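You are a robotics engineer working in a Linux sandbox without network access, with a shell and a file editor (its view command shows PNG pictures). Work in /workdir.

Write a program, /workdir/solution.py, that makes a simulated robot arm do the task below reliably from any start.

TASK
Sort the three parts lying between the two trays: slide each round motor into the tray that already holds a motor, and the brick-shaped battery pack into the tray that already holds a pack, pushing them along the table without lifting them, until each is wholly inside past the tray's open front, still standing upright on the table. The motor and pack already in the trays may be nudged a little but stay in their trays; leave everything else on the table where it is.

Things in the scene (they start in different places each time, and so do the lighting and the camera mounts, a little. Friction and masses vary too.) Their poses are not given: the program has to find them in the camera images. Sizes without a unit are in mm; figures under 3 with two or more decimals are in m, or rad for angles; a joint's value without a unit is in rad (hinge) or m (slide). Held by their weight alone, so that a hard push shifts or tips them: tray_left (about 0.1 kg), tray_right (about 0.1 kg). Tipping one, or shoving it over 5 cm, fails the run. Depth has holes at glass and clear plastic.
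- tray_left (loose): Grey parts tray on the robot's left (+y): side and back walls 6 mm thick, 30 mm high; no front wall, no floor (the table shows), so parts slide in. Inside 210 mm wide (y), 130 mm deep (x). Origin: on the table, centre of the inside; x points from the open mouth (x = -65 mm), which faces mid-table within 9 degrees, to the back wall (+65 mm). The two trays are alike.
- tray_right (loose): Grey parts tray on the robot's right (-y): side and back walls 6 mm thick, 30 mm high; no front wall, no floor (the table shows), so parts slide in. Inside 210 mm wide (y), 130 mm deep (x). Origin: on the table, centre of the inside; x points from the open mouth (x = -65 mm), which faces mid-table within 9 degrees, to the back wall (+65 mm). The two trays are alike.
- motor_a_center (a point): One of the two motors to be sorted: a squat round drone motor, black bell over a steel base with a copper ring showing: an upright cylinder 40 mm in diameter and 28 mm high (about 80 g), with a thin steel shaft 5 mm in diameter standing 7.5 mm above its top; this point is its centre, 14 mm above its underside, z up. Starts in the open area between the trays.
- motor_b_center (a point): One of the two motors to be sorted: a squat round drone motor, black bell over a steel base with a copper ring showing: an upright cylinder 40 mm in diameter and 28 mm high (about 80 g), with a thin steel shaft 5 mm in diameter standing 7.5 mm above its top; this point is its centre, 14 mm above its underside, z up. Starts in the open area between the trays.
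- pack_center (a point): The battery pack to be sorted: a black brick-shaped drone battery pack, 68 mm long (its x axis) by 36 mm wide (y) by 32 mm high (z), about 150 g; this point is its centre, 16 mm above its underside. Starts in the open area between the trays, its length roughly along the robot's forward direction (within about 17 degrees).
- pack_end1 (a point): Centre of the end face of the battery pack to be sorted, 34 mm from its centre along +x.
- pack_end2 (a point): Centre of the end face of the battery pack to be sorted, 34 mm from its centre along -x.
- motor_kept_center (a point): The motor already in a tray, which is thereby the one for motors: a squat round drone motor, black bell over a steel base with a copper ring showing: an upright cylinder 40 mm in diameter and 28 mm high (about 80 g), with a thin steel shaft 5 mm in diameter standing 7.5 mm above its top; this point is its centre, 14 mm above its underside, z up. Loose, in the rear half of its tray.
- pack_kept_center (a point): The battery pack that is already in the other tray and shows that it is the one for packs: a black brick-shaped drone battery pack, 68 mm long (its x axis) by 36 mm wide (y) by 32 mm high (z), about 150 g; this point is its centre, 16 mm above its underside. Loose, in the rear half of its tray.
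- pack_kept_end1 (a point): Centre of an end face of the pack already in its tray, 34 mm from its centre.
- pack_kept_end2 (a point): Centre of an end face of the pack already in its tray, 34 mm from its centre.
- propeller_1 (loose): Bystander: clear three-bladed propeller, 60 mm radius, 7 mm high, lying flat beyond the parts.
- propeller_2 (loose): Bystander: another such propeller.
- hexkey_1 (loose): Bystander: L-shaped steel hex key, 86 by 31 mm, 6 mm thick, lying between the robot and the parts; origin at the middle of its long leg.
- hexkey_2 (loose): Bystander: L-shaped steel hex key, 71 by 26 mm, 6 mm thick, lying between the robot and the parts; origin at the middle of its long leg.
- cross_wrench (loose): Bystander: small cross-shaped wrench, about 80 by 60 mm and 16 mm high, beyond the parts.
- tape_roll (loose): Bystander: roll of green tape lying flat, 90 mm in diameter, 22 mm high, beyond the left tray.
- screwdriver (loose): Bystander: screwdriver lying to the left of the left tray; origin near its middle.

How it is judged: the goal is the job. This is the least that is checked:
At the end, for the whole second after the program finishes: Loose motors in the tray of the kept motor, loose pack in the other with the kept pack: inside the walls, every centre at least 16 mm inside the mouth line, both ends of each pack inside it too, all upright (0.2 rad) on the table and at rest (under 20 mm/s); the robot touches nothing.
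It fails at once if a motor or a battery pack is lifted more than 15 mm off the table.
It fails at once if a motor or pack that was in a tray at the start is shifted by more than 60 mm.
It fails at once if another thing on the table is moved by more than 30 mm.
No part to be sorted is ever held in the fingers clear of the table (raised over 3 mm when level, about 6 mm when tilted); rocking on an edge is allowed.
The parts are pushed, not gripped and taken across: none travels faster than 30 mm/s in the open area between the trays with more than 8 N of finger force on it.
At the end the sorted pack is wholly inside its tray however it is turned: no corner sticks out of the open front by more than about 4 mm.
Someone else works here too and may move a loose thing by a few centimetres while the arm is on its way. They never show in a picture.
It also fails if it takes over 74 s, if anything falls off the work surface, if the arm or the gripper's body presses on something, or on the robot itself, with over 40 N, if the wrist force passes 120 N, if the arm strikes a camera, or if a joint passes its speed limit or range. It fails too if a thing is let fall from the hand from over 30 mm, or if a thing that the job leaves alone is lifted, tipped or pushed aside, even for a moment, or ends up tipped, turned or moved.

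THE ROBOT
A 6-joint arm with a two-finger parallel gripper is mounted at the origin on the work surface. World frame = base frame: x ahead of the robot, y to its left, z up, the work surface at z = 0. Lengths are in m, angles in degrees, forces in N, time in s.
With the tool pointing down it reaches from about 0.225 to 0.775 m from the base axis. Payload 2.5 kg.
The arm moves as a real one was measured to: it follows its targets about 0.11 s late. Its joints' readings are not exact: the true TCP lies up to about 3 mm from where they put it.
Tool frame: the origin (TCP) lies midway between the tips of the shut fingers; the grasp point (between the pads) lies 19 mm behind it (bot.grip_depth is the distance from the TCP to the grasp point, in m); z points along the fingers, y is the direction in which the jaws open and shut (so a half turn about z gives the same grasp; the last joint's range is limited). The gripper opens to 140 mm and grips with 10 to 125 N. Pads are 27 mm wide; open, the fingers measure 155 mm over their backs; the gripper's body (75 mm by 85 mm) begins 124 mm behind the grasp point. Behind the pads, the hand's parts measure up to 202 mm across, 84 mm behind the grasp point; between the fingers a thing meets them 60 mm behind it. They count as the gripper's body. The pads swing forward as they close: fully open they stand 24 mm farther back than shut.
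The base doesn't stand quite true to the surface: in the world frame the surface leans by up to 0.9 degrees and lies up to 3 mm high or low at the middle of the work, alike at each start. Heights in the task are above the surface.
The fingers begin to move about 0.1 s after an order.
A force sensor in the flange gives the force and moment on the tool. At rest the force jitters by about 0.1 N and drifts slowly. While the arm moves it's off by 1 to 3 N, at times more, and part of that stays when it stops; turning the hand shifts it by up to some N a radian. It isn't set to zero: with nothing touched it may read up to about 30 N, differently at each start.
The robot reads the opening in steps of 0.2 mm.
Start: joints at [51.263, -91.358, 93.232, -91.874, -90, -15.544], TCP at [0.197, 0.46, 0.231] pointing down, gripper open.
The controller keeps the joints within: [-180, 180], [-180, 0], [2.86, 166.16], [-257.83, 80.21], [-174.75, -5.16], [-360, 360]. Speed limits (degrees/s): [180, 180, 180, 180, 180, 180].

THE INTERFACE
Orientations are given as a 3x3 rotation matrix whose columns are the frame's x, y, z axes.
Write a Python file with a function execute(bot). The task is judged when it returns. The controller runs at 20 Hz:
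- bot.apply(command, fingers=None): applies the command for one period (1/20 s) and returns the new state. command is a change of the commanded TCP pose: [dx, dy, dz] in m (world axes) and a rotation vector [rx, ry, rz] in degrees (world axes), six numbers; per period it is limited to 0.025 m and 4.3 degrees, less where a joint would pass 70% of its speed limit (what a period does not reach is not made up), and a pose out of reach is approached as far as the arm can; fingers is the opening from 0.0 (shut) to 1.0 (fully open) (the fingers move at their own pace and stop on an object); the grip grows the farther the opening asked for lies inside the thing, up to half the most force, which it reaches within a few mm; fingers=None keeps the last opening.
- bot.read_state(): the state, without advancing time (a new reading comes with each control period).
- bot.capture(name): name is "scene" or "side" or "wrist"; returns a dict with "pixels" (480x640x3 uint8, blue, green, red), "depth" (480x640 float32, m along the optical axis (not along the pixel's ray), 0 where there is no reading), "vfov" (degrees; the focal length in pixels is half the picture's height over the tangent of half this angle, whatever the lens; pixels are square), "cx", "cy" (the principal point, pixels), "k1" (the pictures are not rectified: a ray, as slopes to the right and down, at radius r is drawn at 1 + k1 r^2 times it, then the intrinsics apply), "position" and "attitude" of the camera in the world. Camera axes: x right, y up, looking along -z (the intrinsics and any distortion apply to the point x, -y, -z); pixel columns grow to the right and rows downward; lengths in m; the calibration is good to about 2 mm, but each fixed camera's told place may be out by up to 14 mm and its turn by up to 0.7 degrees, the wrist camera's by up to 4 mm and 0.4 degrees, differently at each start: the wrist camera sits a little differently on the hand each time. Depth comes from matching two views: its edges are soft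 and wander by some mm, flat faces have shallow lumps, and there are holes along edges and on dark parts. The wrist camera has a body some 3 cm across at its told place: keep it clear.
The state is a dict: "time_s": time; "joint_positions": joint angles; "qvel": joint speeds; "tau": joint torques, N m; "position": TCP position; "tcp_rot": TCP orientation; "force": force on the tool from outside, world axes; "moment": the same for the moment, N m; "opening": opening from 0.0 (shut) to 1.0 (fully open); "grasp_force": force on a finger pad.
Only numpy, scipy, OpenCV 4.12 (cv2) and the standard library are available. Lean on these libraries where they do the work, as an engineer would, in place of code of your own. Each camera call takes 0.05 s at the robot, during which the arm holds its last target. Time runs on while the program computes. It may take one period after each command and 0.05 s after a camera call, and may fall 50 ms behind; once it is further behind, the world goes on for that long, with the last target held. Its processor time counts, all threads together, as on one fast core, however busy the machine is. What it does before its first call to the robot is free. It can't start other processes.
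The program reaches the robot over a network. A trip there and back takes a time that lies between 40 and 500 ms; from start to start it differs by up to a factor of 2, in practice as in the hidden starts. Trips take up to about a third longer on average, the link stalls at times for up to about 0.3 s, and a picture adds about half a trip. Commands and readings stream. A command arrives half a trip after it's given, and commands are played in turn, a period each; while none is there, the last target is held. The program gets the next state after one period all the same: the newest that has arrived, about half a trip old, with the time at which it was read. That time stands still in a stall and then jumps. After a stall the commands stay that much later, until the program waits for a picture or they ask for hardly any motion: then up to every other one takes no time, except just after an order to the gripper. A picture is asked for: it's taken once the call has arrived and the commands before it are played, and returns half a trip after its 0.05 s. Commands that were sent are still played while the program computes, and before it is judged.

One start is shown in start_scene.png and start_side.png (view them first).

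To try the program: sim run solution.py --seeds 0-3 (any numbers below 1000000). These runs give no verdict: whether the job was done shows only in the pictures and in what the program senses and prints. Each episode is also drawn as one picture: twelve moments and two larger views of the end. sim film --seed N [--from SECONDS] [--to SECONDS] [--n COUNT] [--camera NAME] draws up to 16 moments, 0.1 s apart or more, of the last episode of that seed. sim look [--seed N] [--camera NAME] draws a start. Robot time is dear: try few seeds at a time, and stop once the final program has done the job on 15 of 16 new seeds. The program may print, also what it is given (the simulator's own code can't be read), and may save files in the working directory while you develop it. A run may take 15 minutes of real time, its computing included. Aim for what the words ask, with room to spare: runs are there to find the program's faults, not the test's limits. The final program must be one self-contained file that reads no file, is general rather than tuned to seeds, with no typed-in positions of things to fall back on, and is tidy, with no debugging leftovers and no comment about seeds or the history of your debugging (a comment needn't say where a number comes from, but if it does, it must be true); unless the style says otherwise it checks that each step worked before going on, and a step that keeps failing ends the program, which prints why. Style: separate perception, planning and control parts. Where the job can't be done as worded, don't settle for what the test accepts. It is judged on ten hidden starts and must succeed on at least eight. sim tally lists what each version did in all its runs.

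View /workdir/start_scene.png

View /workdir/start_side.png

```bash
cd /workdir; ls -la; sim --help; nproc; python3 -c "import numpy,scipy,cv2;print(numpy.__version__,scipy.__version__,cv2.__version__)"; python3 -c "import matplotlib"
```

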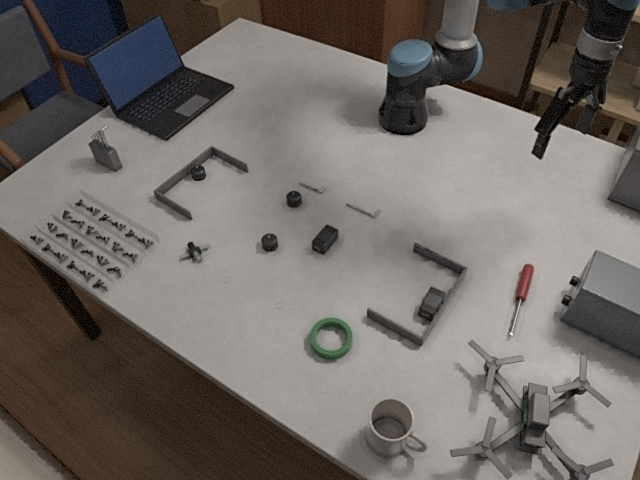

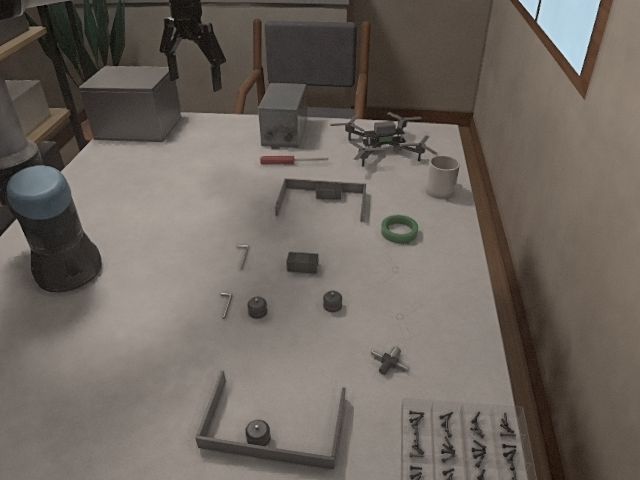

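```text
total 836
drwxr-xr-x  3 agent agent   4096 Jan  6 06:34 .
drwxr-xr-x 23 root  root    4096 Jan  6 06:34 ..
drwxr-xr-x  2 agent agent   4096 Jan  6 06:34 pics
-rw-r--r--  1 agent agent 459086 Jan  1  1970 start_scene.png
-rw-r--r--  1 agent agent 378932 Jan  1  1970 start_side.png
usage: sim [-h] {run,look,film,tally} ...

positional arguments:
  {run,look,film,tally}

options:
  -h, --help            show this help message and exit
4
2.3.5 1.16.1 4.12.0
Traceback (most recent call last):
  File "<string>", line 1, in <module>
    import matplotlib
ModuleNotFoundError: No module named 'matplotlib'
```

```bash
cd /workdir; for c in run look film tally; do sim $c --help; done; ls pics; sim look --seed 1; sim look --seed 2; sim look --seed 1 --camera wrist
```

```text
usage: sim run [-h] [--seeds SEEDS] [--film] program

positional arguments:
  program

options:
  -h, --help     show this help message and exit
  --seeds SEEDS
  --film
usage: sim look [-h] [--seed SEED] [--camera CAMERA]

options:
  -h, --help       show this help message and exit
  --seed SEED
  --camera CAMERA
usage: sim film [-h] [--seed SEED] [--from START] [--to STOP] [--n N]
                [--camera CAMERA]

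options:
  -h, --help       show this help message and exit
  --seed SEED
  --from START
  --to STOP
  --n N
  --camera CAMERA
usage: sim tally [-h] [program]

positional arguments:
  program

options:
  -h, --help  show this help message and exit
picture: /workdir/pics/look_1.png
picture: /workdir/pics/look_2.png
picture: /workdir/pics/look_3.png
```

View /workdir/pics/look_1.png

View /workdir/pics/look_2.png

View /workdir/pics/look_3.png

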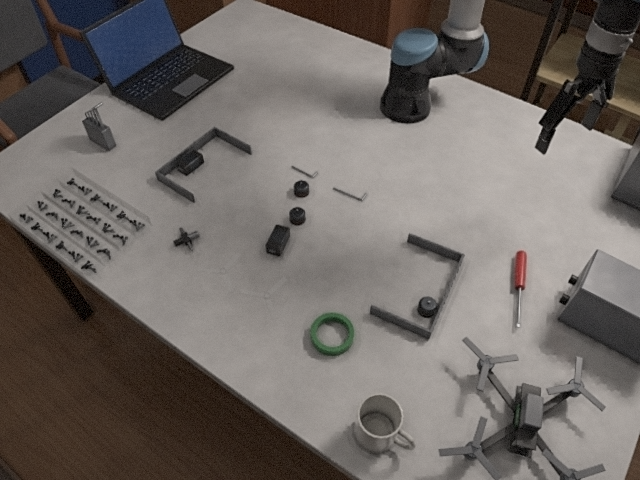

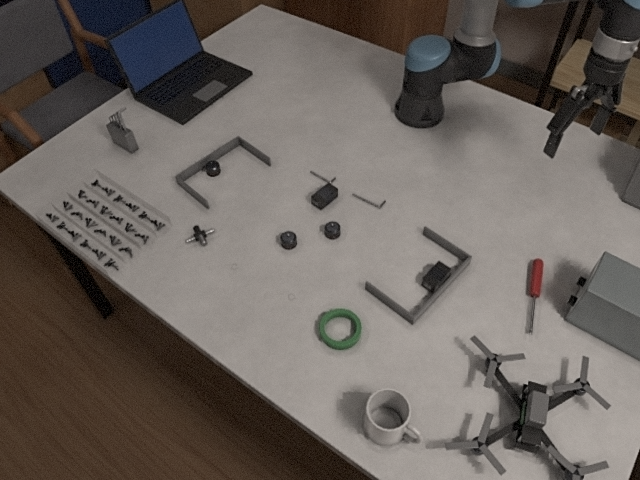

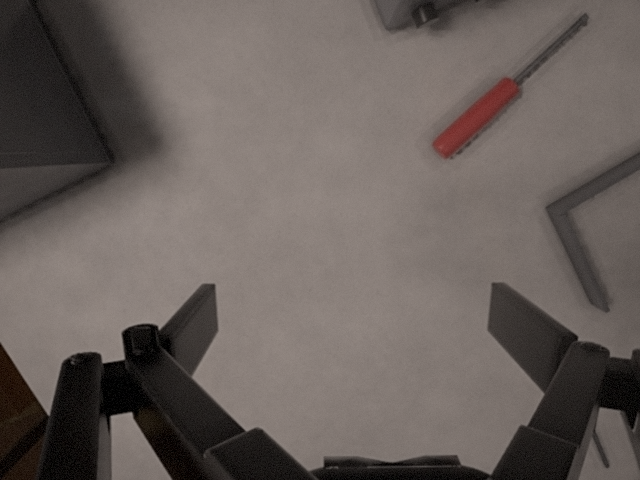

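```bash
cd /workdir; mkdir -p data; cat > probe.py <<'E'
import numpy as np, pickle, time, os
from scipy.spatial.transform import Rotation as Rot
def down(yaw):
    c,s=np.cos(yaw),np.sin(yaw)
    return np.array([[c,s,0],[s,-c,0],[0,0,-1.]])
def execute(bot):
    s=bot.read_state(); print(s, bot.grip_depth)
    out=[]
    def cap(n):
        t=bot.read_state()['time_s']; c=bot.capture(n); s=bot.read_state(); out.append((n,c,s)); print(n,t,s['time_s'],s['position'],s['opening'])
        return c
    for n in ('scene','side','wrist'):
        c=cap(n); print({k:v for k,v in c.items() if k not in('pixels','depth')})
    R=np.array(s['tcp_rot']); p=np.array(s['position'])
    print('cam in tool',R.T@(np.array(c['position'])-p), R.T@np.array(c['attitude']))
    cur=[p,R]
    def go(p1,R1,f):
        p0,R0=cur
        rv=Rot.from_matrix(R1@R0.T).as_rotvec(degrees=True)
        n=int(max(np.linalg.norm(p1-p0)/0.012,np.linalg.norm(rv)/2.5,4))
        u=np.linspace(0,1,n+1); u=u*u*(3-2*u)
        for d in np.diff(u): s=bot.apply(np.r_[(p1-p0)*d,rv*d],f)
        for i in range(15): s=bot.apply(np.zeros(6),f)
        cur[:]=[p1,R1]
        print('err',np.array(s['position'])-p1,Rot.from_matrix(np.array(s['tcp_rot'])@R1.T).as_rotvec(degrees=True),np.round(s['joint_positions'],1),s['force'])
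    y0=np.arctan2(R[1,0],R[0,0]); print('yaw',np.degrees(y0))
    cs=R.T@(np.array(c['position'])-p)
    b=0 if cs[0]>0 else np.pi
    go(np.array([.45,.2,.23]),down(b),.17);cap('wrist')
    go(np.array([.45,0,.23]),down(b),.17);cap('wrist')
    go(np.array([.45,-.2,.23]),down(b),.17);cap('wrist')
    go(np.array([.5,-.1,.12]),down(b+np.pi/2),.17);cap('wrist')
    go(np.array([.5,-.1,.06]),down(b+np.pi/2),.3);cap('wrist')
    go(np.array([.5,.1,.06]),down(b),0.);cap('wrist')
    go(np.array([.5,.1,.06]),down(b-np.pi/2),.17);cap('wrist');cap('scene');cap('side')
    pickle.dump(out,open('data/p%d.pkl'%(int(abs(out[0][1]['position'][0])*1e6)%100000),'wb'))
E
sim run probe.py --seeds 0-1; ls data
```

```text
seed 0: ran (16.72 s)
  peaks (forces smoothed over 0.04 s; joint_speed as a share of its limit): {'wrist_N': 2.96, 'joint_speed': 0.53}
  printed:
    {'time_s': 0.0, 'joint_positions': array([ 51.26230475, -91.35812043,  93.23237997, -91.87378245,
           -90.00021046, -15.5454909 ]), 'qvel': array([ 0.02021177, -0.03960958, -0.04649969, -0.0214974 , -0.0811733 ,
            0.03735623]), 'tau': array([ 1.12660339e-01, -2.23993015e+01, -2.37011113e+01, -2.68124095e+00,
            5.76634413e-03,  1.58208353e-02]), 'position': array([0.19691406, 0.45959676, 0.23119296]), 'tcp_rot': array([[ 3.93816849e-01,  9.19188930e-01, -2.34537227e-06],
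           [ 9.19188930e-01, -3.93816849e-01, -8.79358732e-06],
           [-9.00661524e-06,  1.30722262e-06, -1.00000000e+00]]), 'force': array([  5.10052412,   9.27740401, -15.50610979]), 'moment': array([ 0.22087126, -0.29108536, -0.10085552]), 'grasp_force': 0.0, 'opening': 0.9995571428571428} 0.0188
    scene 0.0 0.1 [0.19691944 0.45959688 0.23120464] 0.9995571428571428
    {'vfov': 49.80897210698747, 'cx': 321.6195357038698, 'cy': 239.10176843052886, 'k1': -0.09784136945664332, 'position': array([1.15657123, 0.52517196, 1.00249595]), 'attitude': array([[-0.59895506, -0.6331376 ,  0.49029544],
           [ 0.80074054, -0.47981609,  0.35859601],
           [ 0.00821103,  0.60738234,  0.79436722]])}
    side 0.1 0.225 [0.19691932 0.45960332 0.23120006] 0.9995571428571428
    {'vfov': 49.819745123903, 'cx': 325.77724277181863, 'cy': 249.90676612497856, 'k1': -0.09958024801355722, 'position': array([ 0.68921531, -0.80692594,  0.75168588]), 'attitude': array([[ 0.99224741, -0.08072794,  0.09448851],
           [ 0.12420362,  0.61780955, -0.77645658],
           [ 0.00430584,  0.78217284,  0.62304663]])}
    wrist 0.225 0.35 [0.19692253 0.45960074 0.23120006] 0.9995571428571428
    {'vfov': 60.34333602766825, 'cx': 323.6026750834213, 'cy': 247.63677914735732, 'k1': -0.05233008643063044, 'position': array([0.21028035, 0.5384051 , 0.45509404]), 'attitude': array([[ 9.19125052e-01,  3.83350681e-01,  9.08371878e-02],
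           [-3.93964787e-01,  8.94907750e-01,  2.09599296e-01],
           [-9.40870468e-04, -2.28434618e-01,  9.73558802e-01]])}
    cam in tool [ 0.07770161 -0.01874961 -0.22390181] [[-1.61131598e-04  9.73561312e-01  2.28425800e-01]
     [ 9.99999543e-01 -5.83466073e-05  9.54075783e-04]
     [ 9.42179142e-04  2.28425849e-01 -9.73560858e-01]]
    yaw 66.80779564526506
    err [-1.79695322e-06  7.87075909e-06  5.68843469e-06] [-0.0001784  -0.00023824 -0.0013751 ] [  8.2 -92.4  94.4 -92.  -90.    8.2] [ 12.49625988   2.46740265 -16.48783168]
    wrist 2.6 2.725 [0.44999985 0.20000653 0.23000099] 0.16955714285714282
    err [-4.36423446e-06 -4.29203530e-06  4.24550270e-06] [-9.19941795e-04  6.64787178e-05 -2.06264971e-03] [-17.3 -98.4  99.8 -91.4 -90.  -17.3] [ 12.8856491    1.94998387 -15.79613321]
    wrist 4.275 4.4083 [4.50000804e-01 3.81842899e-06 2.30005446e-01] 0.16955714285714282
    err [3.64535926e-06 5.81097853e-06 1.23600225e-05] [-0.00064711 -0.00152409 -0.00068754] [-39.8 -92.4  94.4 -92.  -90.  -39.8] [ 12.71091041   1.92128296 -16.11907025]
    wrist 5.9583 6.0833 [ 0.45000096 -0.19999196  0.23000077] 0.16955714285714282
    err [3.75204761e-06 9.28647867e-06 2.58450338e-06] [ 1.25507936e-03 -9.36812067e-05 -1.16464441e-03] [ -26.5  -87.3  105.7 -108.4  -90.  -116.5] [  0.83656729   9.71392434 -15.35048102]
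    wrist 8.5833 8.7167 [ 0.50000468 -0.09999117  0.12001439] 0.16955714285714282
    err [-1.09701208e-06  7.09628686e-06  2.36692326e-06] [ 0.00064001  0.00021358 -0.00047709] [ -26.5  -84.   111.6 -117.6  -90.  -116.5] [  0.76647888   9.37760607 -14.99677994]
    wrist 9.7167 9.875 [ 0.4999989  -0.0999929   0.06000237] 0.29998571428571424
    err [4.04211723e-07 1.69423740e-07 3.56690406e-06] [-0.00022437 -0.00019556 -0.00068755] [  -3.9  -84.   111.6 -117.6  -90.    -3.9] [ 13.46933391   1.64535826 -16.47706183]
    wrist 12.375 12.5083 [0.50000212 0.10001189 0.06000477] 0.0
    err [ 1.06482322e-06 -4.01201000e-06  1.83084280e-06] [-0.00086324  0.00053744 -0.00158555] [  -3.9  -84.   111.6 -117.6  -90.    86.1] [  4.93599922 -11.06493138 -15.61721119]
    wrist 15.0083 15.1417 [0.50000644 0.10000567 0.0600072 ] 0.16955714285714282
    scene 15.1417 15.2667 [0.50000306 0.10001182 0.06000303] 0.16955714285714282
    side 15.2667 15.3917 [0.50000015 0.1000061  0.06000183] 0.16955714285714282
seed 1: ran (16.77 s)
  peaks (forces smoothed over 0.04 s; joint_speed as a share of its limit): {'wrist_N': 2.96, 'joint_speed': 0.53}
  printed:
    {'time_s': 0.0, 'joint_positions': array([ 51.26230475, -91.35812043,  93.23169242, -91.87378245,
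           -90.00021046, -15.5441158 ]), 'qvel': array([-0.01330027, -0.01598592, -0.03935215, -0.0033452 ,  0.01208025,
            0.07964073]), 'tau': array([  0.12126668, -22.45134394, -23.68146863,  -2.67534708,
             0.04962234,   0.03690401]), 'position': array([0.19691673, 0.4596001 , 0.23119886]), 'tcp_rot': array([[ 3.93838909e-01,  9.19179478e-01,  5.16369938e-06],
           [ 9.19179478e-01, -3.93838909e-01,  5.66639332e-07],
           [ 2.55450898e-06,  4.52320189e-06, -1.00000000e+00]]), 'force': array([ 1.23629277, -9.21931057, -4.00857503]), 'moment': array([-0.09229221,  0.04093397, -0.11276947]), 'grasp_force': 0.0, 'opening': 0.9995571428571428} 0.0188
    scene 0.0 0.1083 [0.1969138  0.45960568 0.23120006] 0.9995571428571428
    {'vfov': 49.80897210698747, 'cx': 321.6195357038698, 'cy': 239.10176843052886, 'k1': -0.09784136945664332, 'position': array([1.16294457, 0.5058758 , 0.95656749]), 'attitude': array([[-0.57337523, -0.64942701,  0.49948514],
           [ 0.81928941, -0.45627021,  0.34724969],
           [ 0.00238686,  0.60832726,  0.79368271]])}
    side 0.1083 0.2417 [0.19691673 0.4596001  0.23119886] 0.9995571428571428
    {'vfov': 49.819745123903, 'cx': 325.77724277181863, 'cy': 249.90676612497856, 'k1': -0.09958024801355722, 'position': array([ 0.68896548, -0.79335548,  0.76700053]), 'attitude': array([[ 0.99485099, -0.04523958,  0.09069113],
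           [ 0.0987134 ,  0.63525626, -0.76596681],
           [-0.02296009,  0.77097527,  0.63645107]])}
    wrist 0.2417 0.375 [0.19691648 0.45960902 0.23120596] 0.9995571428571428
    {'vfov': 60.34333602766825, 'cx': 323.6026750834213, 'cy': 247.63677914735732, 'k1': -0.05233008643063044, 'position': array([0.21028037, 0.538405  , 0.45509838]), 'attitude': array([[ 9.19124977e-01,  3.83350829e-01,  9.08373160e-02],
           [-3.93964961e-01,  8.94907678e-01,  2.09599276e-01],
           [-9.40955190e-04, -2.28434650e-01,  9.73558794e-01]])}
    cam in tool [ 0.07769954 -0.01875184 -0.22389941] [[-1.37331601e-04  9.73558662e-01  2.28437110e-01]
     [ 9.99999544e-01 -8.22819636e-05  9.51849972e-04]
     [ 9.45478039e-04  2.28437136e-01 -9.73558206e-01]]
    yaw 66.8064205459623
    err [-6.28849023e-06 -4.26359519e-06 -4.27457090e-07] [-2.76139835e-04  4.42328960e-04  8.76161740e-10] [  8.2 -92.4  94.4 -92.  -90.    8.2] [-6.56448856 -9.14037392 -4.7979238 ]
    wrist 2.625 2.7583 [0.44999796 0.19999635 0.23000547] 0.16955714285714282
    err [ 1.57126102e-06 -1.82100425e-06  2.90452877e-07] [-2.63581776e-04 -1.38241653e-04 -3.86592612e-10] [-17.3 -98.4  99.8 -91.4 -90.  -17.3] [-6.30296789 -8.53956563 -4.54602776]
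    wrist 4.3083 4.4417 [4.49997984e-01 3.62045650e-06 2.29999543e-01] 0.16955714285714282
    err [-3.45631228e-06 -1.04553787e-06 -4.91376093e-06] [0.00014329 0.00050138 0.00068755] [-39.8 -92.4  94.4 -92.  -90.  -39.8] [-6.77032973 -9.27579425 -3.88396253]
    wrist 5.9917 6.125 [ 0.44999654 -0.20000105  0.22999509] 0.16955714285714282
    err [-3.32962257e-06 -3.00047695e-06 -4.39426883e-07] [-2.82329902e-04 -9.42121733e-05  2.10458763e-04] [ -26.5  -87.3  105.7 -108.4  -90.  -116.5] [ 3.71485846 -7.29858043 -3.21420665]
    wrist 8.625 8.7583 [ 0.50000294 -0.09999492  0.11999486] 0.16955714285714282
    err [-5.99827031e-06  4.93217216e-06 -7.70442577e-06] [0.00033223 0.00113591 0.00158556] [ -26.5  -84.   111.6 -117.6  -90.  -116.5] [ 2.89181165 -6.33617016 -3.77040456]
    wrist 9.7583 9.9 [ 0.50000887 -0.09999788  0.06000006] 0.29998571428571424
    err [-5.72043400e-07 -5.68121360e-06 -6.00752918e-07] [-2.24377017e-04 -1.95553219e-04 -3.86594229e-10] [  -3.9  -84.   111.6 -117.6  -90.    -3.9] [ -5.95705003 -10.4429863   -4.02826436]
    wrist 12.4 12.5333 [0.49999383 0.09999648 0.0599982 ] 0.0
    err [-2.72263420e-06  4.52010883e-06 -6.50447529e-06] [0.00050864 0.0004433  0.00047709] [  -3.9  -84.   111.6 -117.6  -90.    86.1] [-8.90986837 -0.09627999 -4.13202679]
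    wrist 15.0333 15.175 [0.49999851 0.10000444 0.0599994 ] 0.16955714285714282
    scene 15.175 15.3083 [0.49999439 0.10000472 0.0599982 ] 0.16955714285714282
    side 15.3083 15.4417 [0.49999703 0.10000632 0.0599994 ] 0.16955714285714282
seed 0 drawn, picture: /workdir/pics/film_2_0.png
seed 1 drawn, picture: /workdir/pics/film_2_1.png
2 run
p56571.pkl
p62944.pkl
```

```bash
cd /workdir; cat > show.py <<'E'
import pickle,sys,numpy as np,cv2
def cloud(c):
    d=c['depth']; f=240/np.tan(np.radians(c['vfov'])/2)
    u,v=np.meshgrid(np.arange(640),np.arange(480)); x=(u-c['cx'])/f;y=(v-c['cy'])/f
    a,b=x.copy(),y.copy()
    for _ in range(8):
        k=1+c['k1']*(a*a+b*b);a,b=x/k,y/k
    return np.dstack([a*d,-b*d,-d])@np.array(c['attitude']).T+c['position']
if __name__=='__main__':
  o=pickle.load(open(sys.argv[1],'rb'))
  rows=[]
  for i in map(int,sys.argv[2:]):
    c=o[i][1];P=cloud(c)
    h=cv2.applyColorMap(np.clip((P[...,2]+.015)/.06*255,0,255).astype('u1'),cv2.COLORMAP_TURBO);h[c['depth']==0]=0
    rows.append(np.hstack([c['pixels'],h]))
  cv2.imwrite('v.png',np.vstack(rows))
E
python3 show.py data/p56571.pkl 0 1 3 4; cp v.png v1.png;python3 show.py data/p56571.pkl 5 6 8 9
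```

View /workdir/v1.png

View /workdir/v.png

View /workdir/pics/film_2_0.png

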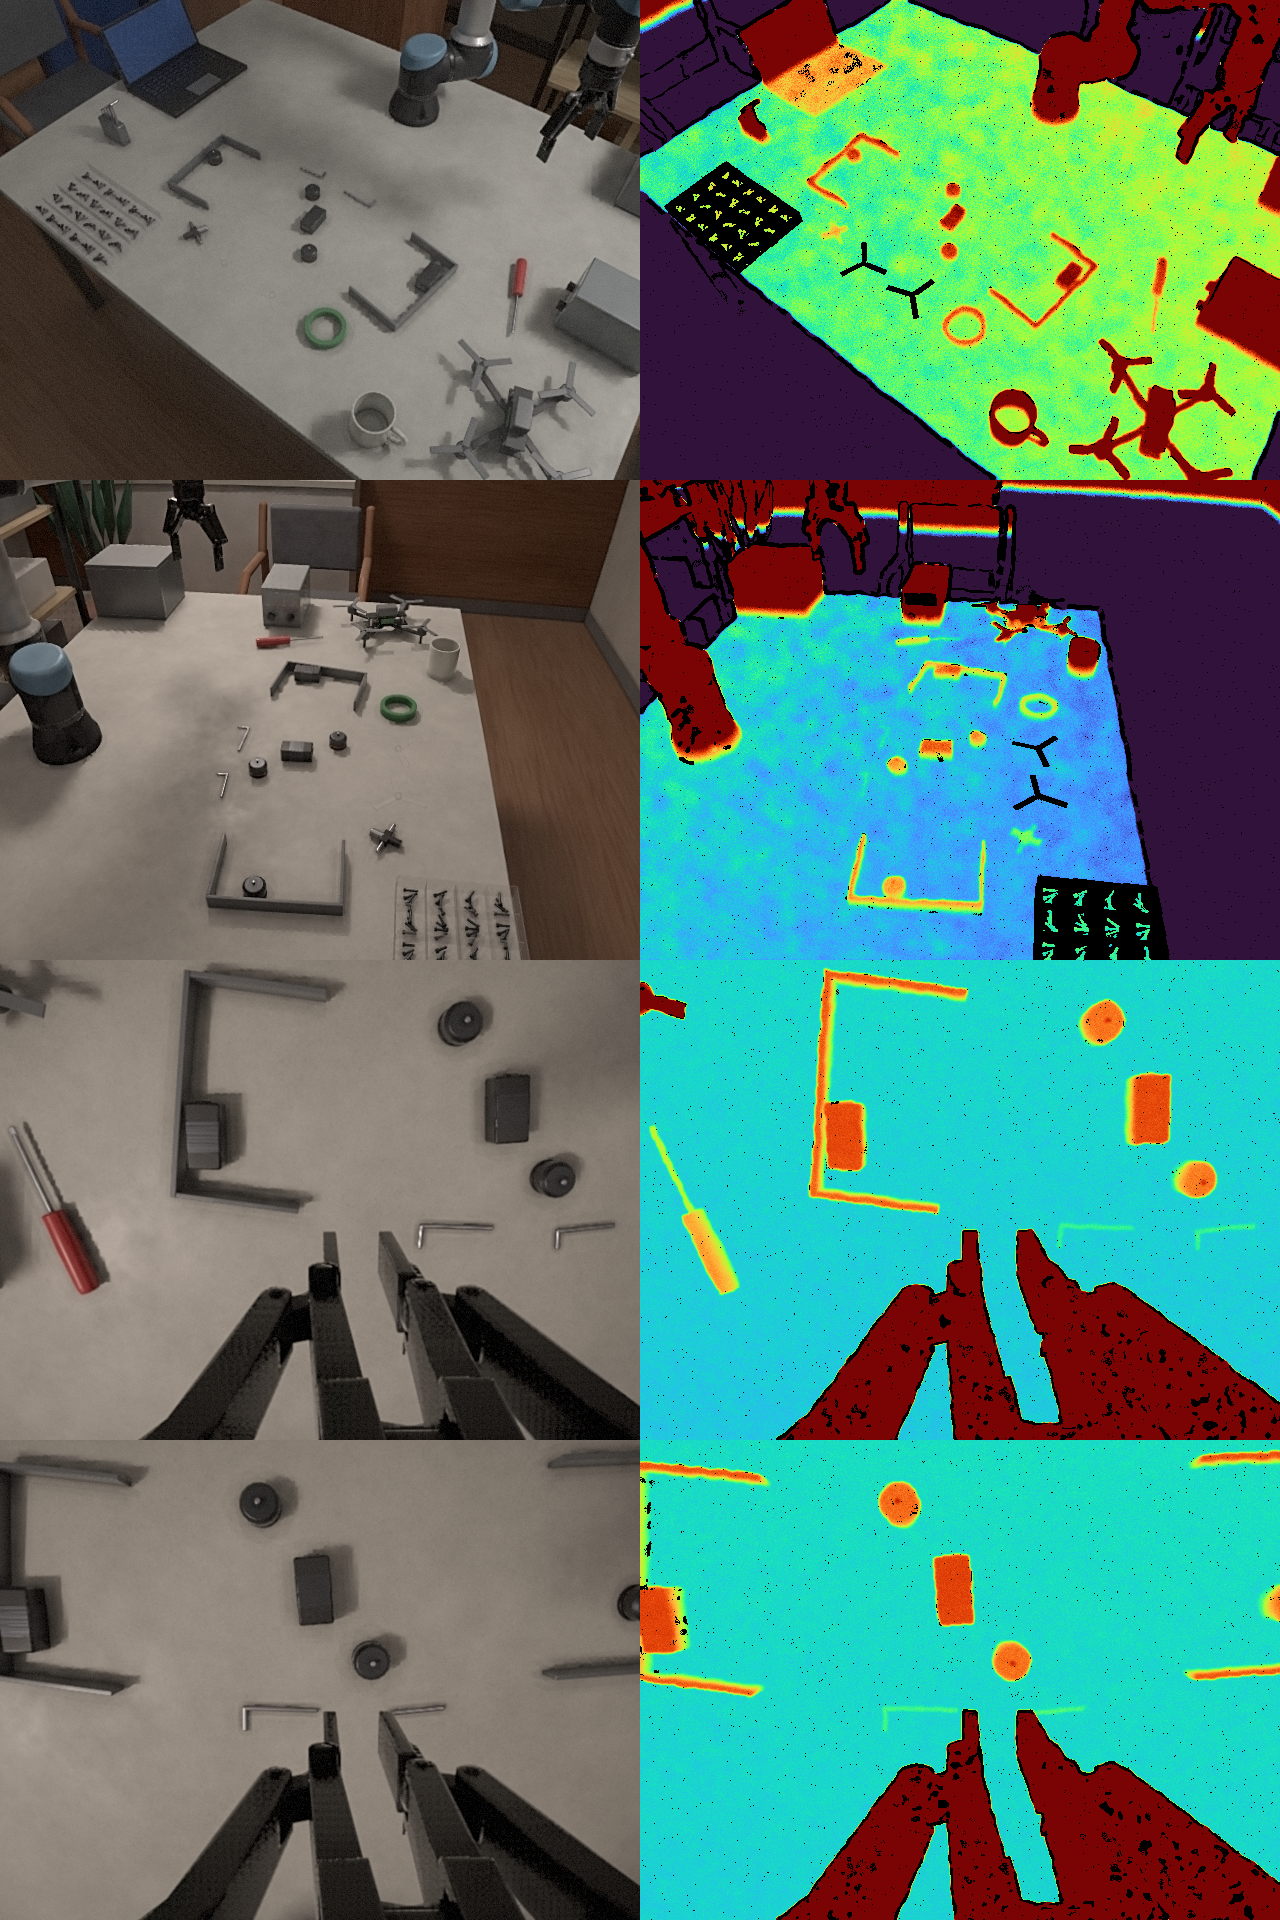

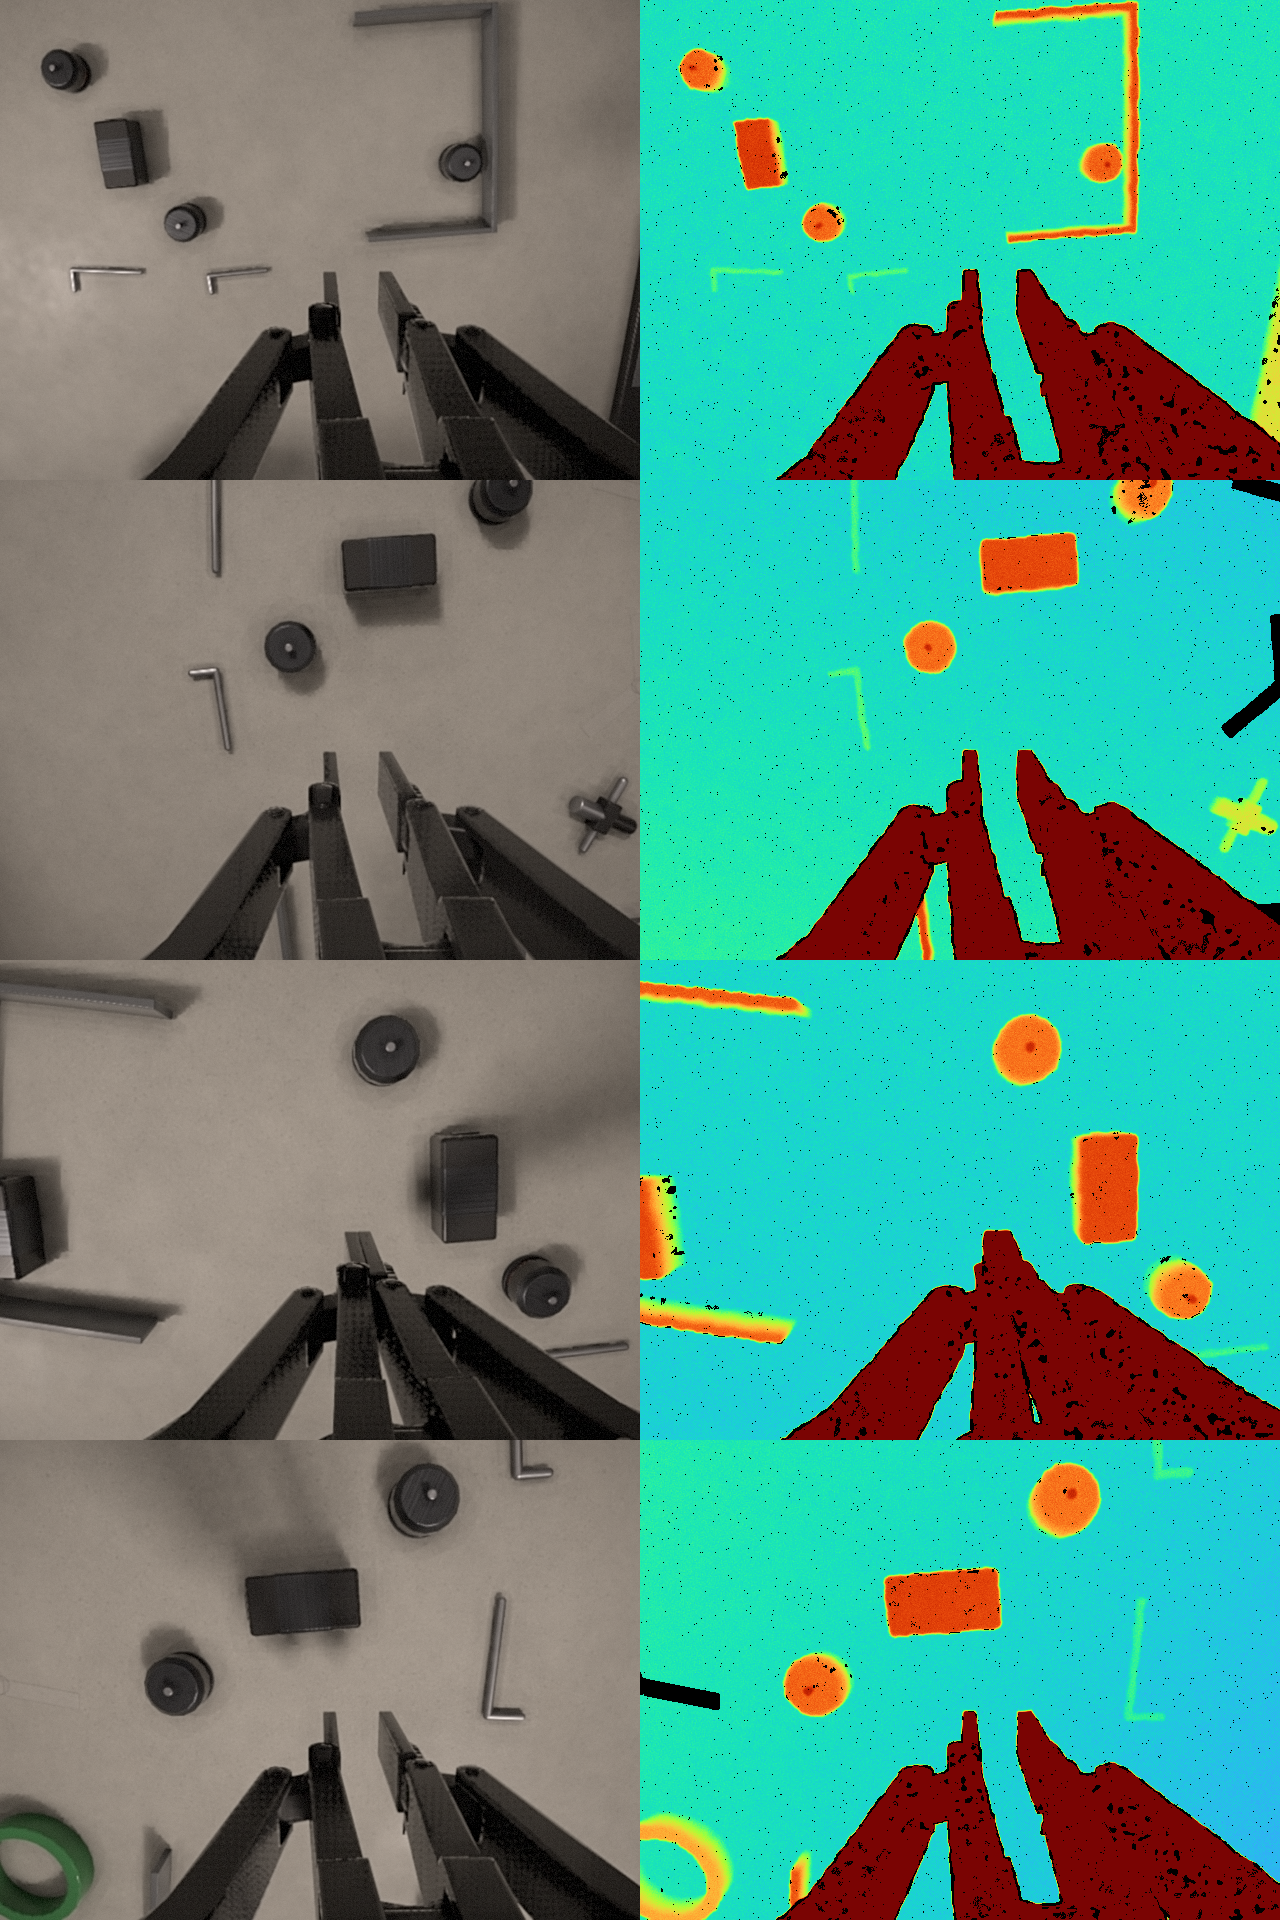

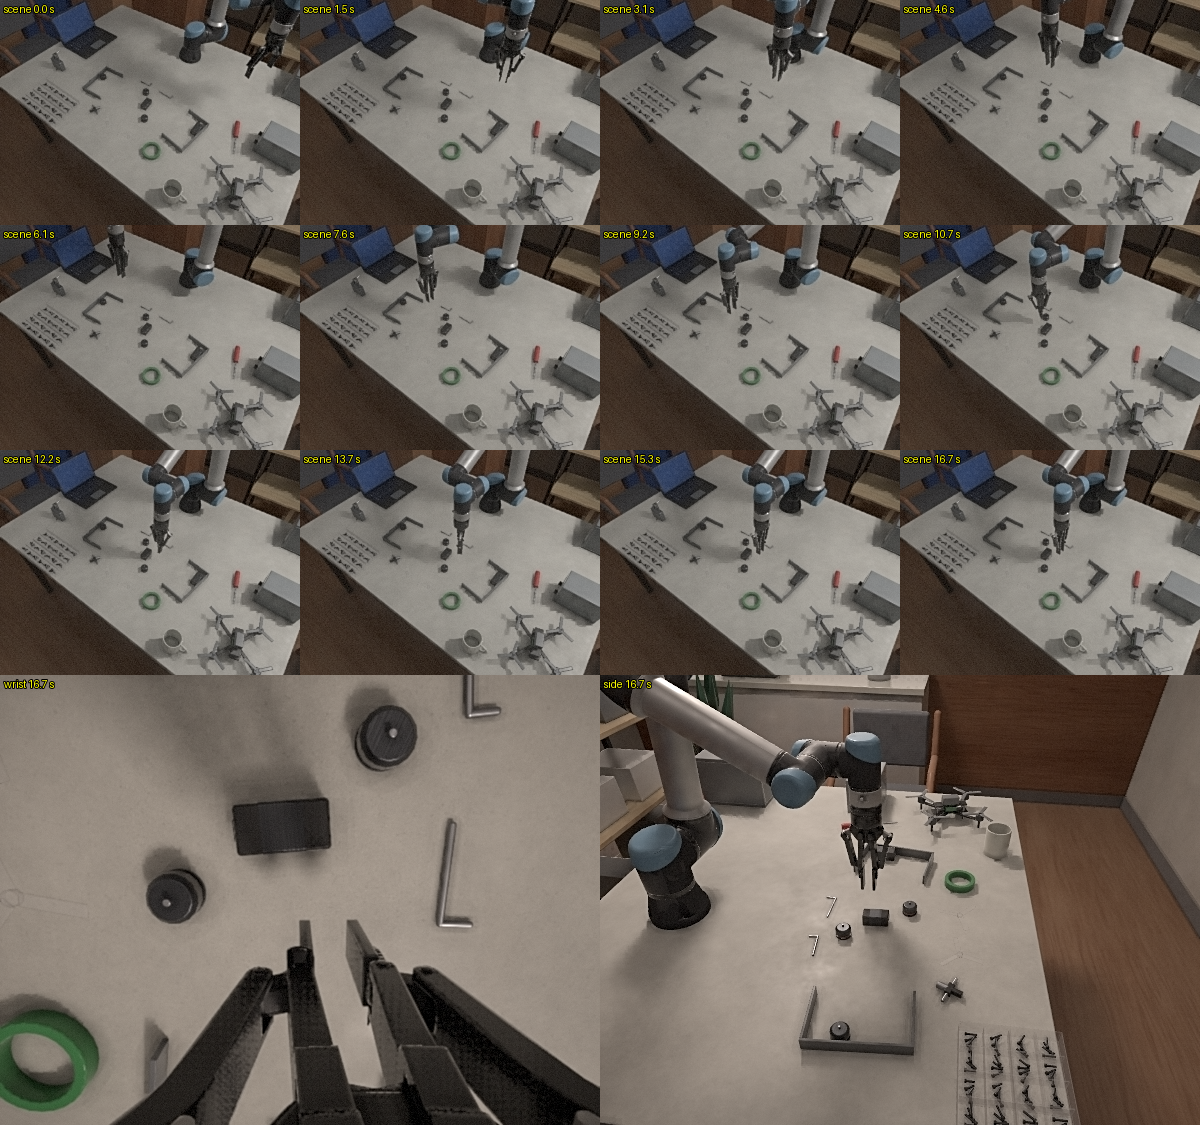

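```bash
cd /workdir; cat > an.py <<'E'
from show import *
np.set_printoptions(precision=1,suppress=True,linewidth=150)
ims=[]
for fn in ('data/p56571.pkl','data/p62944.pkl'):
  o=pickle.load(open(fn,'rb'))
  for i,(n,c,s) in enumerate(o):
    P=cloud(c); ok=(c['depth']>0)&(abs(P[...,2])<.025)&(P[...,0]>.25)&(P[...,0]<.75)&(abs(P[...,1])<.45)
    Q=P[ok]; A=np.c_[Q[:,0]-.55,Q[:,1],np.ones(len(Q))]; m=np.ones(len(Q),bool)
    for t in (.01,.005,.003,.003): w=np.linalg.lstsq(A[m],Q[m,2],rcond=None)[0]; m=abs(A@w-Q[:,2])<t
    H=P[...,2]-(w[0]*(P[...,0]-.55)+w[1]*P[...,1]+w[2])
    print(i,n,'plane',w*1000,'sd %.2f'%(np.std((A@w-Q[:,2])[m])*1e3))
    M=((H>.022)&(H<.042)&(c['depth']>0)&(P[...,0]>.35)&(P[...,0]<.7)&(abs(P[...,1])<.15)).astype('u1')
    k,L=cv2.connectedComponents(M)
    for j in range(1,k):
        q=P[L==j]
        if len(q)<100: continue
        r=cv2.minAreaRect((q[:,:2]*1000).astype('f4')); print('     ',np.array(r[0]),np.array(r[1]),round(r[2],1),'h %.1f'%(np.median(H[L==j])*1e3))
    if n=='wrist' and i in(3,7,8):
        T=(P-s['position'])@s['tcp_rot']*1000
        for z0 in (-6,-15,-30,-45,-60,-80):
          for sg in(-1,1):
            m=(c['depth']>0)&(T[...,2]>z0)&(T[...,2]<z0+8)&(abs(T[...,0])<40)&(sg*T[...,1]>0)&(abs(T[...,1])<60)
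            if m.sum()>5 and fn[6]=='5': print('   fing',z0,sg,m.sum(),np.percentile(T[m],[2,50,98],axis=0).T.ravel())
        im=cv2.resize(c['pixels'][250:350,290:420],None,fx=4,fy=4,interpolation=cv2.INTER_NEAREST)
        d=cv2.resize(cv2.applyColorMap(np.clip((T[250:350,290:420,2]+50)*4,0,255).astype('u1'),cv2.COLORMAP_TURBO),None,fx=4,fy=4,interpolation=cv2.INTER_NEAREST)
        ims.append(np.vstack([im,d]))
cv2.imwrite('v.png',np.vstack([np.hstack(ims[:3]),np.hstack(ims[3:])]))
E
python3 an.py
```

View /workdir/v.png

```text
0 scene plane [-3.8  3.9 10.9] sd 1.58
      [445.8 -25.7] [39.  28.2] 37.1 h 27.0
      [517.   30.5] [73.1 38.6] 4.1 h 30.2
      [602.5  84.1] [37.5 32.5] 38.2 h 26.1
1 side plane [-7.3  1.7 -0.6] sd 1.45
      [607.6  80.8] [29.1 40.1] 6.4 h 27.2
      [521.8  33.3] [68.  49.6] 4.7 h 31.6
      [449.2 -32.9] [33.7 41. ] 50.3 h 26.2
2 wrist plane [-1.1 -3.4  1.8] sd 0.88
3 wrist plane [3.3 0.1 2.9] sd 0.89
      [614.1  82.9] [35.9 39.4] 26.6 h 27.6
      [530.9  28.8] [69.8 40.4] 4.0 h 31.6
      [458.2 -30.3] [38.4 36.7] 86.8 h 27.5
   fing -6 -1 20 [-15.3   0.4  12.  -37.8 -19.3 -12.6  -5.6  -1.3   1.8]
   fing -6 1 42 [-26.8   5.8  12.1  11.9  13.6  50.6  -5.9  -3.1   1.1]
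   fing -15 -1 52 [  8.5  12.4  12.9 -18.7 -15.6 -12.8 -14.9 -11.5  -7.4]
   fing -15 1 135 [-18.5   9.3  12.7  11.3  12.5  28.7 -14.9 -11.5  -7.4]
   fing -30 -1 63 [ -7.3  12.4  12.7 -25.9 -15.8 -11.8 -29.8 -26.2 -22.3]
   fing -30 1 194 [-16.8   6.5  13.   11.4  12.1  23.5 -29.8 -26.2 -22.2]
   fing -45 -1 102 [-34.1  11.9  12.6 -47.2 -16.7 -13.1 -44.8 -40.7 -37.2]
   fing -45 1 237 [-18.3   5.2  13.   11.6  12.3  42.7 -44.9 -41.2 -37.1]
   fing -60 -1 63 [-33.3   6.2  15.1 -49.7 -19.2  -6.3 -59.7 -56.4 -52.1]
   fing -60 1 311 [-17.    7.4  13.1  11.6  12.3  39.1 -59.8 -56.2 -52.3]
   fing -80 -1 766 [-13.3  11.6  18.4 -41.7 -20.6 -13.3 -79.8 -74.2 -72.1]
   fing -80 1 668 [-15.3   9.9  12.8  13.3  18.   44.1 -79.9 -76.2 -72.3]
4 wrist plane [ 2.3 -0.5  3.8] sd 0.89
      [611.9  81.2] [37.9 36.6] 45.3 h 27.7
      [528.8  29.4] [69.3 36.6] 4.3 h 31.8
      [456. -31.] [37.2 37.6] 67.2 h 27.6
5 wrist plane [ 1.4 -0.8  4.5] sd 0.89
      [609.9  80.7] [40.4 36.2] 85.9 h 27.5
      [526.6  30.2] [68.4 41.9] 6.0 h 31.7
      [454.  -31.8] [38.3 37.9] 62.7 h 27.5
6 wrist plane [-3.3 -8.4  3. ] sd 0.77
      [610.9  72. ] [38.5 25.3] 1.0 h 27.6
      [528.8  26.5] [70.4 38.3] 5.1 h 31.9
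      [455.1 -33.9] [36.6 37.3] 89.7 h 27.7
7 wrist plane [-3.2 -8.4  2.9] sd 0.72
      [611.9  62.2] [26.6  6.7] 2.2 h 24.8
      [529.4  26.9] [71.  38.5] 4.7 h 31.9
      [455.8 -33.9] [37.6 37.8] 5.1 h 27.7
   fing -6 -1 17 [-30.2   8.4  12.  -29.4 -21.6 -18.4  -5.4  -3.1   1.1]
   fing -6 1 60 [-33.3   1.2  11.7  20.4  22.3  44.4  -5.6  -1.9   1.7]
   fing -15 -1 50 [  3.8  12.6  13.2 -29.1 -24.9 -20.9 -14.9 -11.6  -7.7]
   fing -15 1 166 [-21.9   2.5  12.8  20.1  21.   42.2 -14.9 -11.5  -7.2]
   fing -30 -1 89 [ -1.5  12.8  13.4 -40.7 -25.2 -21.2 -29.8 -26.4 -22.4]
   fing -30 1 239 [-17.7   4.   13.1  20.6  21.   37.5 -29.8 -26.2 -22.1]
   fing -45 -1 111 [-10.1  12.3  12.9 -45.3 -24.2 -21.5 -44.7 -40.7 -37.2]
   fing -45 1 274 [-14.8   6.2  13.2  20.8  21.3  34.6 -44.9 -41.2 -37.2]
   fing -60 -1 56 [-34.4  12.5  15.  -57.4 -24.5 -21.4 -59.9 -56.4 -52.2]
   fing -60 1 371 [-17.    5.3  12.8  20.9  21.5  43.1 -59.8 -56.1 -52.2]
   fing -80 -1 912 [-14.7  11.7  18.5 -50.4 -29.7 -21.8 -79.8 -74.7 -72.2]
   fing -80 1 635 [-12.8  10.2  12.6  21.7  27.2  54.3 -79.8 -76.4 -72.2]
8 wrist plane [ 2.9 -0.2  3.1] sd 0.73
      [613.4  81.1] [37.1 38.5] 49.1 h 27.7
      [529.3  27.2] [71.8 39.8] 3.3 h 31.9
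      [458.  -30.8] [39.3 38.5] 84.4 h 27.6
   fing -6 -1 30 [-19.1   9.4  12.6 -11.9  -7.1  -0.4  -5.8  -2.9   1.3]
   fing -6 1 24 [-23.   10.7  12.8   0.3   7.   46.3  -5.9  -4.1   1.4]
   fing -15 -1 80 [-17.8  12.5  13.1 -12.4  -5.2  -0.2 -14.9 -11.3  -7.2]
   fing -15 1 55 [-21.4  12.9  13.4   0.2   3.4  57.  -14.8 -11.5  -7.7]
   fing -30 -1 99 [ -3.4  12.5  13.2 -13.1  -5.3  -0.3 -29.7 -25.8 -22.1]
   fing -30 1 93 [-15.1  12.8  13.4   0.1   4.2  32.6 -29.9 -26.3 -22.4]
   fing -45 -1 121 [-35.7  12.3  12.9 -27.   -5.1  -0.3 -44.9 -41.4 -37.3]
   fing -45 1 138 [ -8.1  12.2  12.9   0.2   5.2  48.  -44.9 -41.1 -37.1]
   fing -60 -1 65 [-37.2  10.7  15.  -35.1 -12.7  -0.2 -59.9 -54.8 -52.4]
   fing -60 1 158 [-19.6  12.5  13.3   0.7   5.4  40.5 -59.8 -55.7 -52.1]
   fing -80 -1 794 [-14.8  11.3  18.1 -31.6  -8.9  -1.5 -79.8 -74.8 -72.1]
   fing -80 1 659 [ -8.8  10.6  12.4   0.7   7.1  33.9 -79.8 -76.2 -72.3]
9 wrist plane [10.6 -5.5  4. ] sd 0.73
      [458.7 -31.2] [39.2 37.3] 54.7 h 27.6
      [531.8  29.3] [70.  37.4] 4.6 h 31.9
      [614.7  81.3] [39.5 37.8] 25.6 h 27.7
10 scene plane [-4.3  4.4 11. ] sd 1.57
      [517.8  30. ] [72.1 40.4] 3.1 h 30.7
      [602.9  85.1] [33.  34.1] 76.1 h 25.8
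11 side plane [-7.6  1.4 -0.8] sd 1.44
      [607.3  80.1] [36.  34.4] 74.3 h 27.6
      [521.   34.4] [64.9 51.5] 6.0 h 31.8
      [449.6 -31.2] [37.5 40.6] 56.9 h 27.6
0 scene plane [  4.8   2.  -10.1] sd 1.55
      [461.2 -44.5] [32.7 34.7] 5.0 h 27.7
      [539.5  -0.6] [35.7 27.6] 44.5 h 26.3
      [626.3   5.2] [77.  43.8] 10.6 h 30.5
1 side plane [-2.8 -6.  -5.8] sd 1.45
      [620.4   5.4] [70.  46.7] 16.2 h 30.6
      [531.6  -8.5] [31.8 40.2] 8.2 h 27.3
      [458.2 -51.7] [31.3 40.2] 11.4 h 27.5
2 wrist plane [ 2.5 -5.3  3.9] sd 0.89
3 wrist plane [ 2.9 -3.9  3.6] sd 0.89
      [621.8  11.7] [68.8 44.2] 16.4 h 31.6
      [533.4   3.5] [37.6 37.8] 47.9 h 27.5
      [456.9 -41.8] [37.6 36.5] 28.7 h 27.5
4 wrist plane [ 1.8 -4.5  3.6] sd 0.88
      [619.8  12.2] [69.9 37.4] 15.9 h 31.8
      [531.6   2.1] [35.3 35.5] 90.0 h 27.6
      [454.9 -43.3] [36.2 37.1] 50.1 h 27.6
5 wrist plane [ 1.1 -4.8  3.5] sd 0.89
      [616.8  12.8] [72. 41.] 15.9 h 31.7
      [529.7   1.3] [38.4 36.4] 47.3 h 27.5
      [452.8 -44.4] [36.5 37.2] 1.4 h 27.7
6 wrist plane [ 0.8 -8.8  3. ] sd 0.77
      [616.4   7.4] [72.8 37.3] 17.2 h 31.8
      [527.7  -3.3] [38.2 36.6] 54.3 h 27.6
      [449.4 -48.6] [37.9 37.2] 75.6 h 27.6
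7 wrist plane [ 0.8 -8.8  2.8] sd 0.72
      [616.6   7.4] [73.5 37.6] 17.1 h 31.8
      [527.6  -3.3] [37.9 37.2] 79.1 h 27.7
      [450.3 -48.1] [38.  37.3] 2.0 h 27.7
8 wrist plane [ 2.5 -4.3  3.3] sd 0.72
      [621.2  10.6] [70.7 41.1] 17.0 h 31.7
      [533.4   2.3] [39.2 37.1] 89.3 h 27.6
      [456.4 -43. ] [39.9 37.9] 48.1 h 27.5
9 wrist plane [ 6.7 -5.1  3.5] sd 0.73
      [460.5 -45.3] [37.8 35.9] 0.2 h 27.6
      [537.9  -1.2] [38.3 37. ] 80.8 h 27.7
      [626.1   8.1] [72.8 38.6] 16.9 h 31.8
10 scene plane [  5.8   1.6 -10. ] sd 1.54
      [539.6   2.1] [39.4 26.3] 36.8 h 27.1
      [625.7   7.7] [73.8 38.8] 15.1 h 30.8
11 side plane [-2.8 -6.2 -5.8] sd 1.45
      [619.1   5. ] [69.3 48.6] 21.0 h 30.7
      [532.4  -7.1] [33.9 43.5] 8.8 h 26.4
      [458.2 -51. ] [31.3 39.7] 11.8 h 27.5
```

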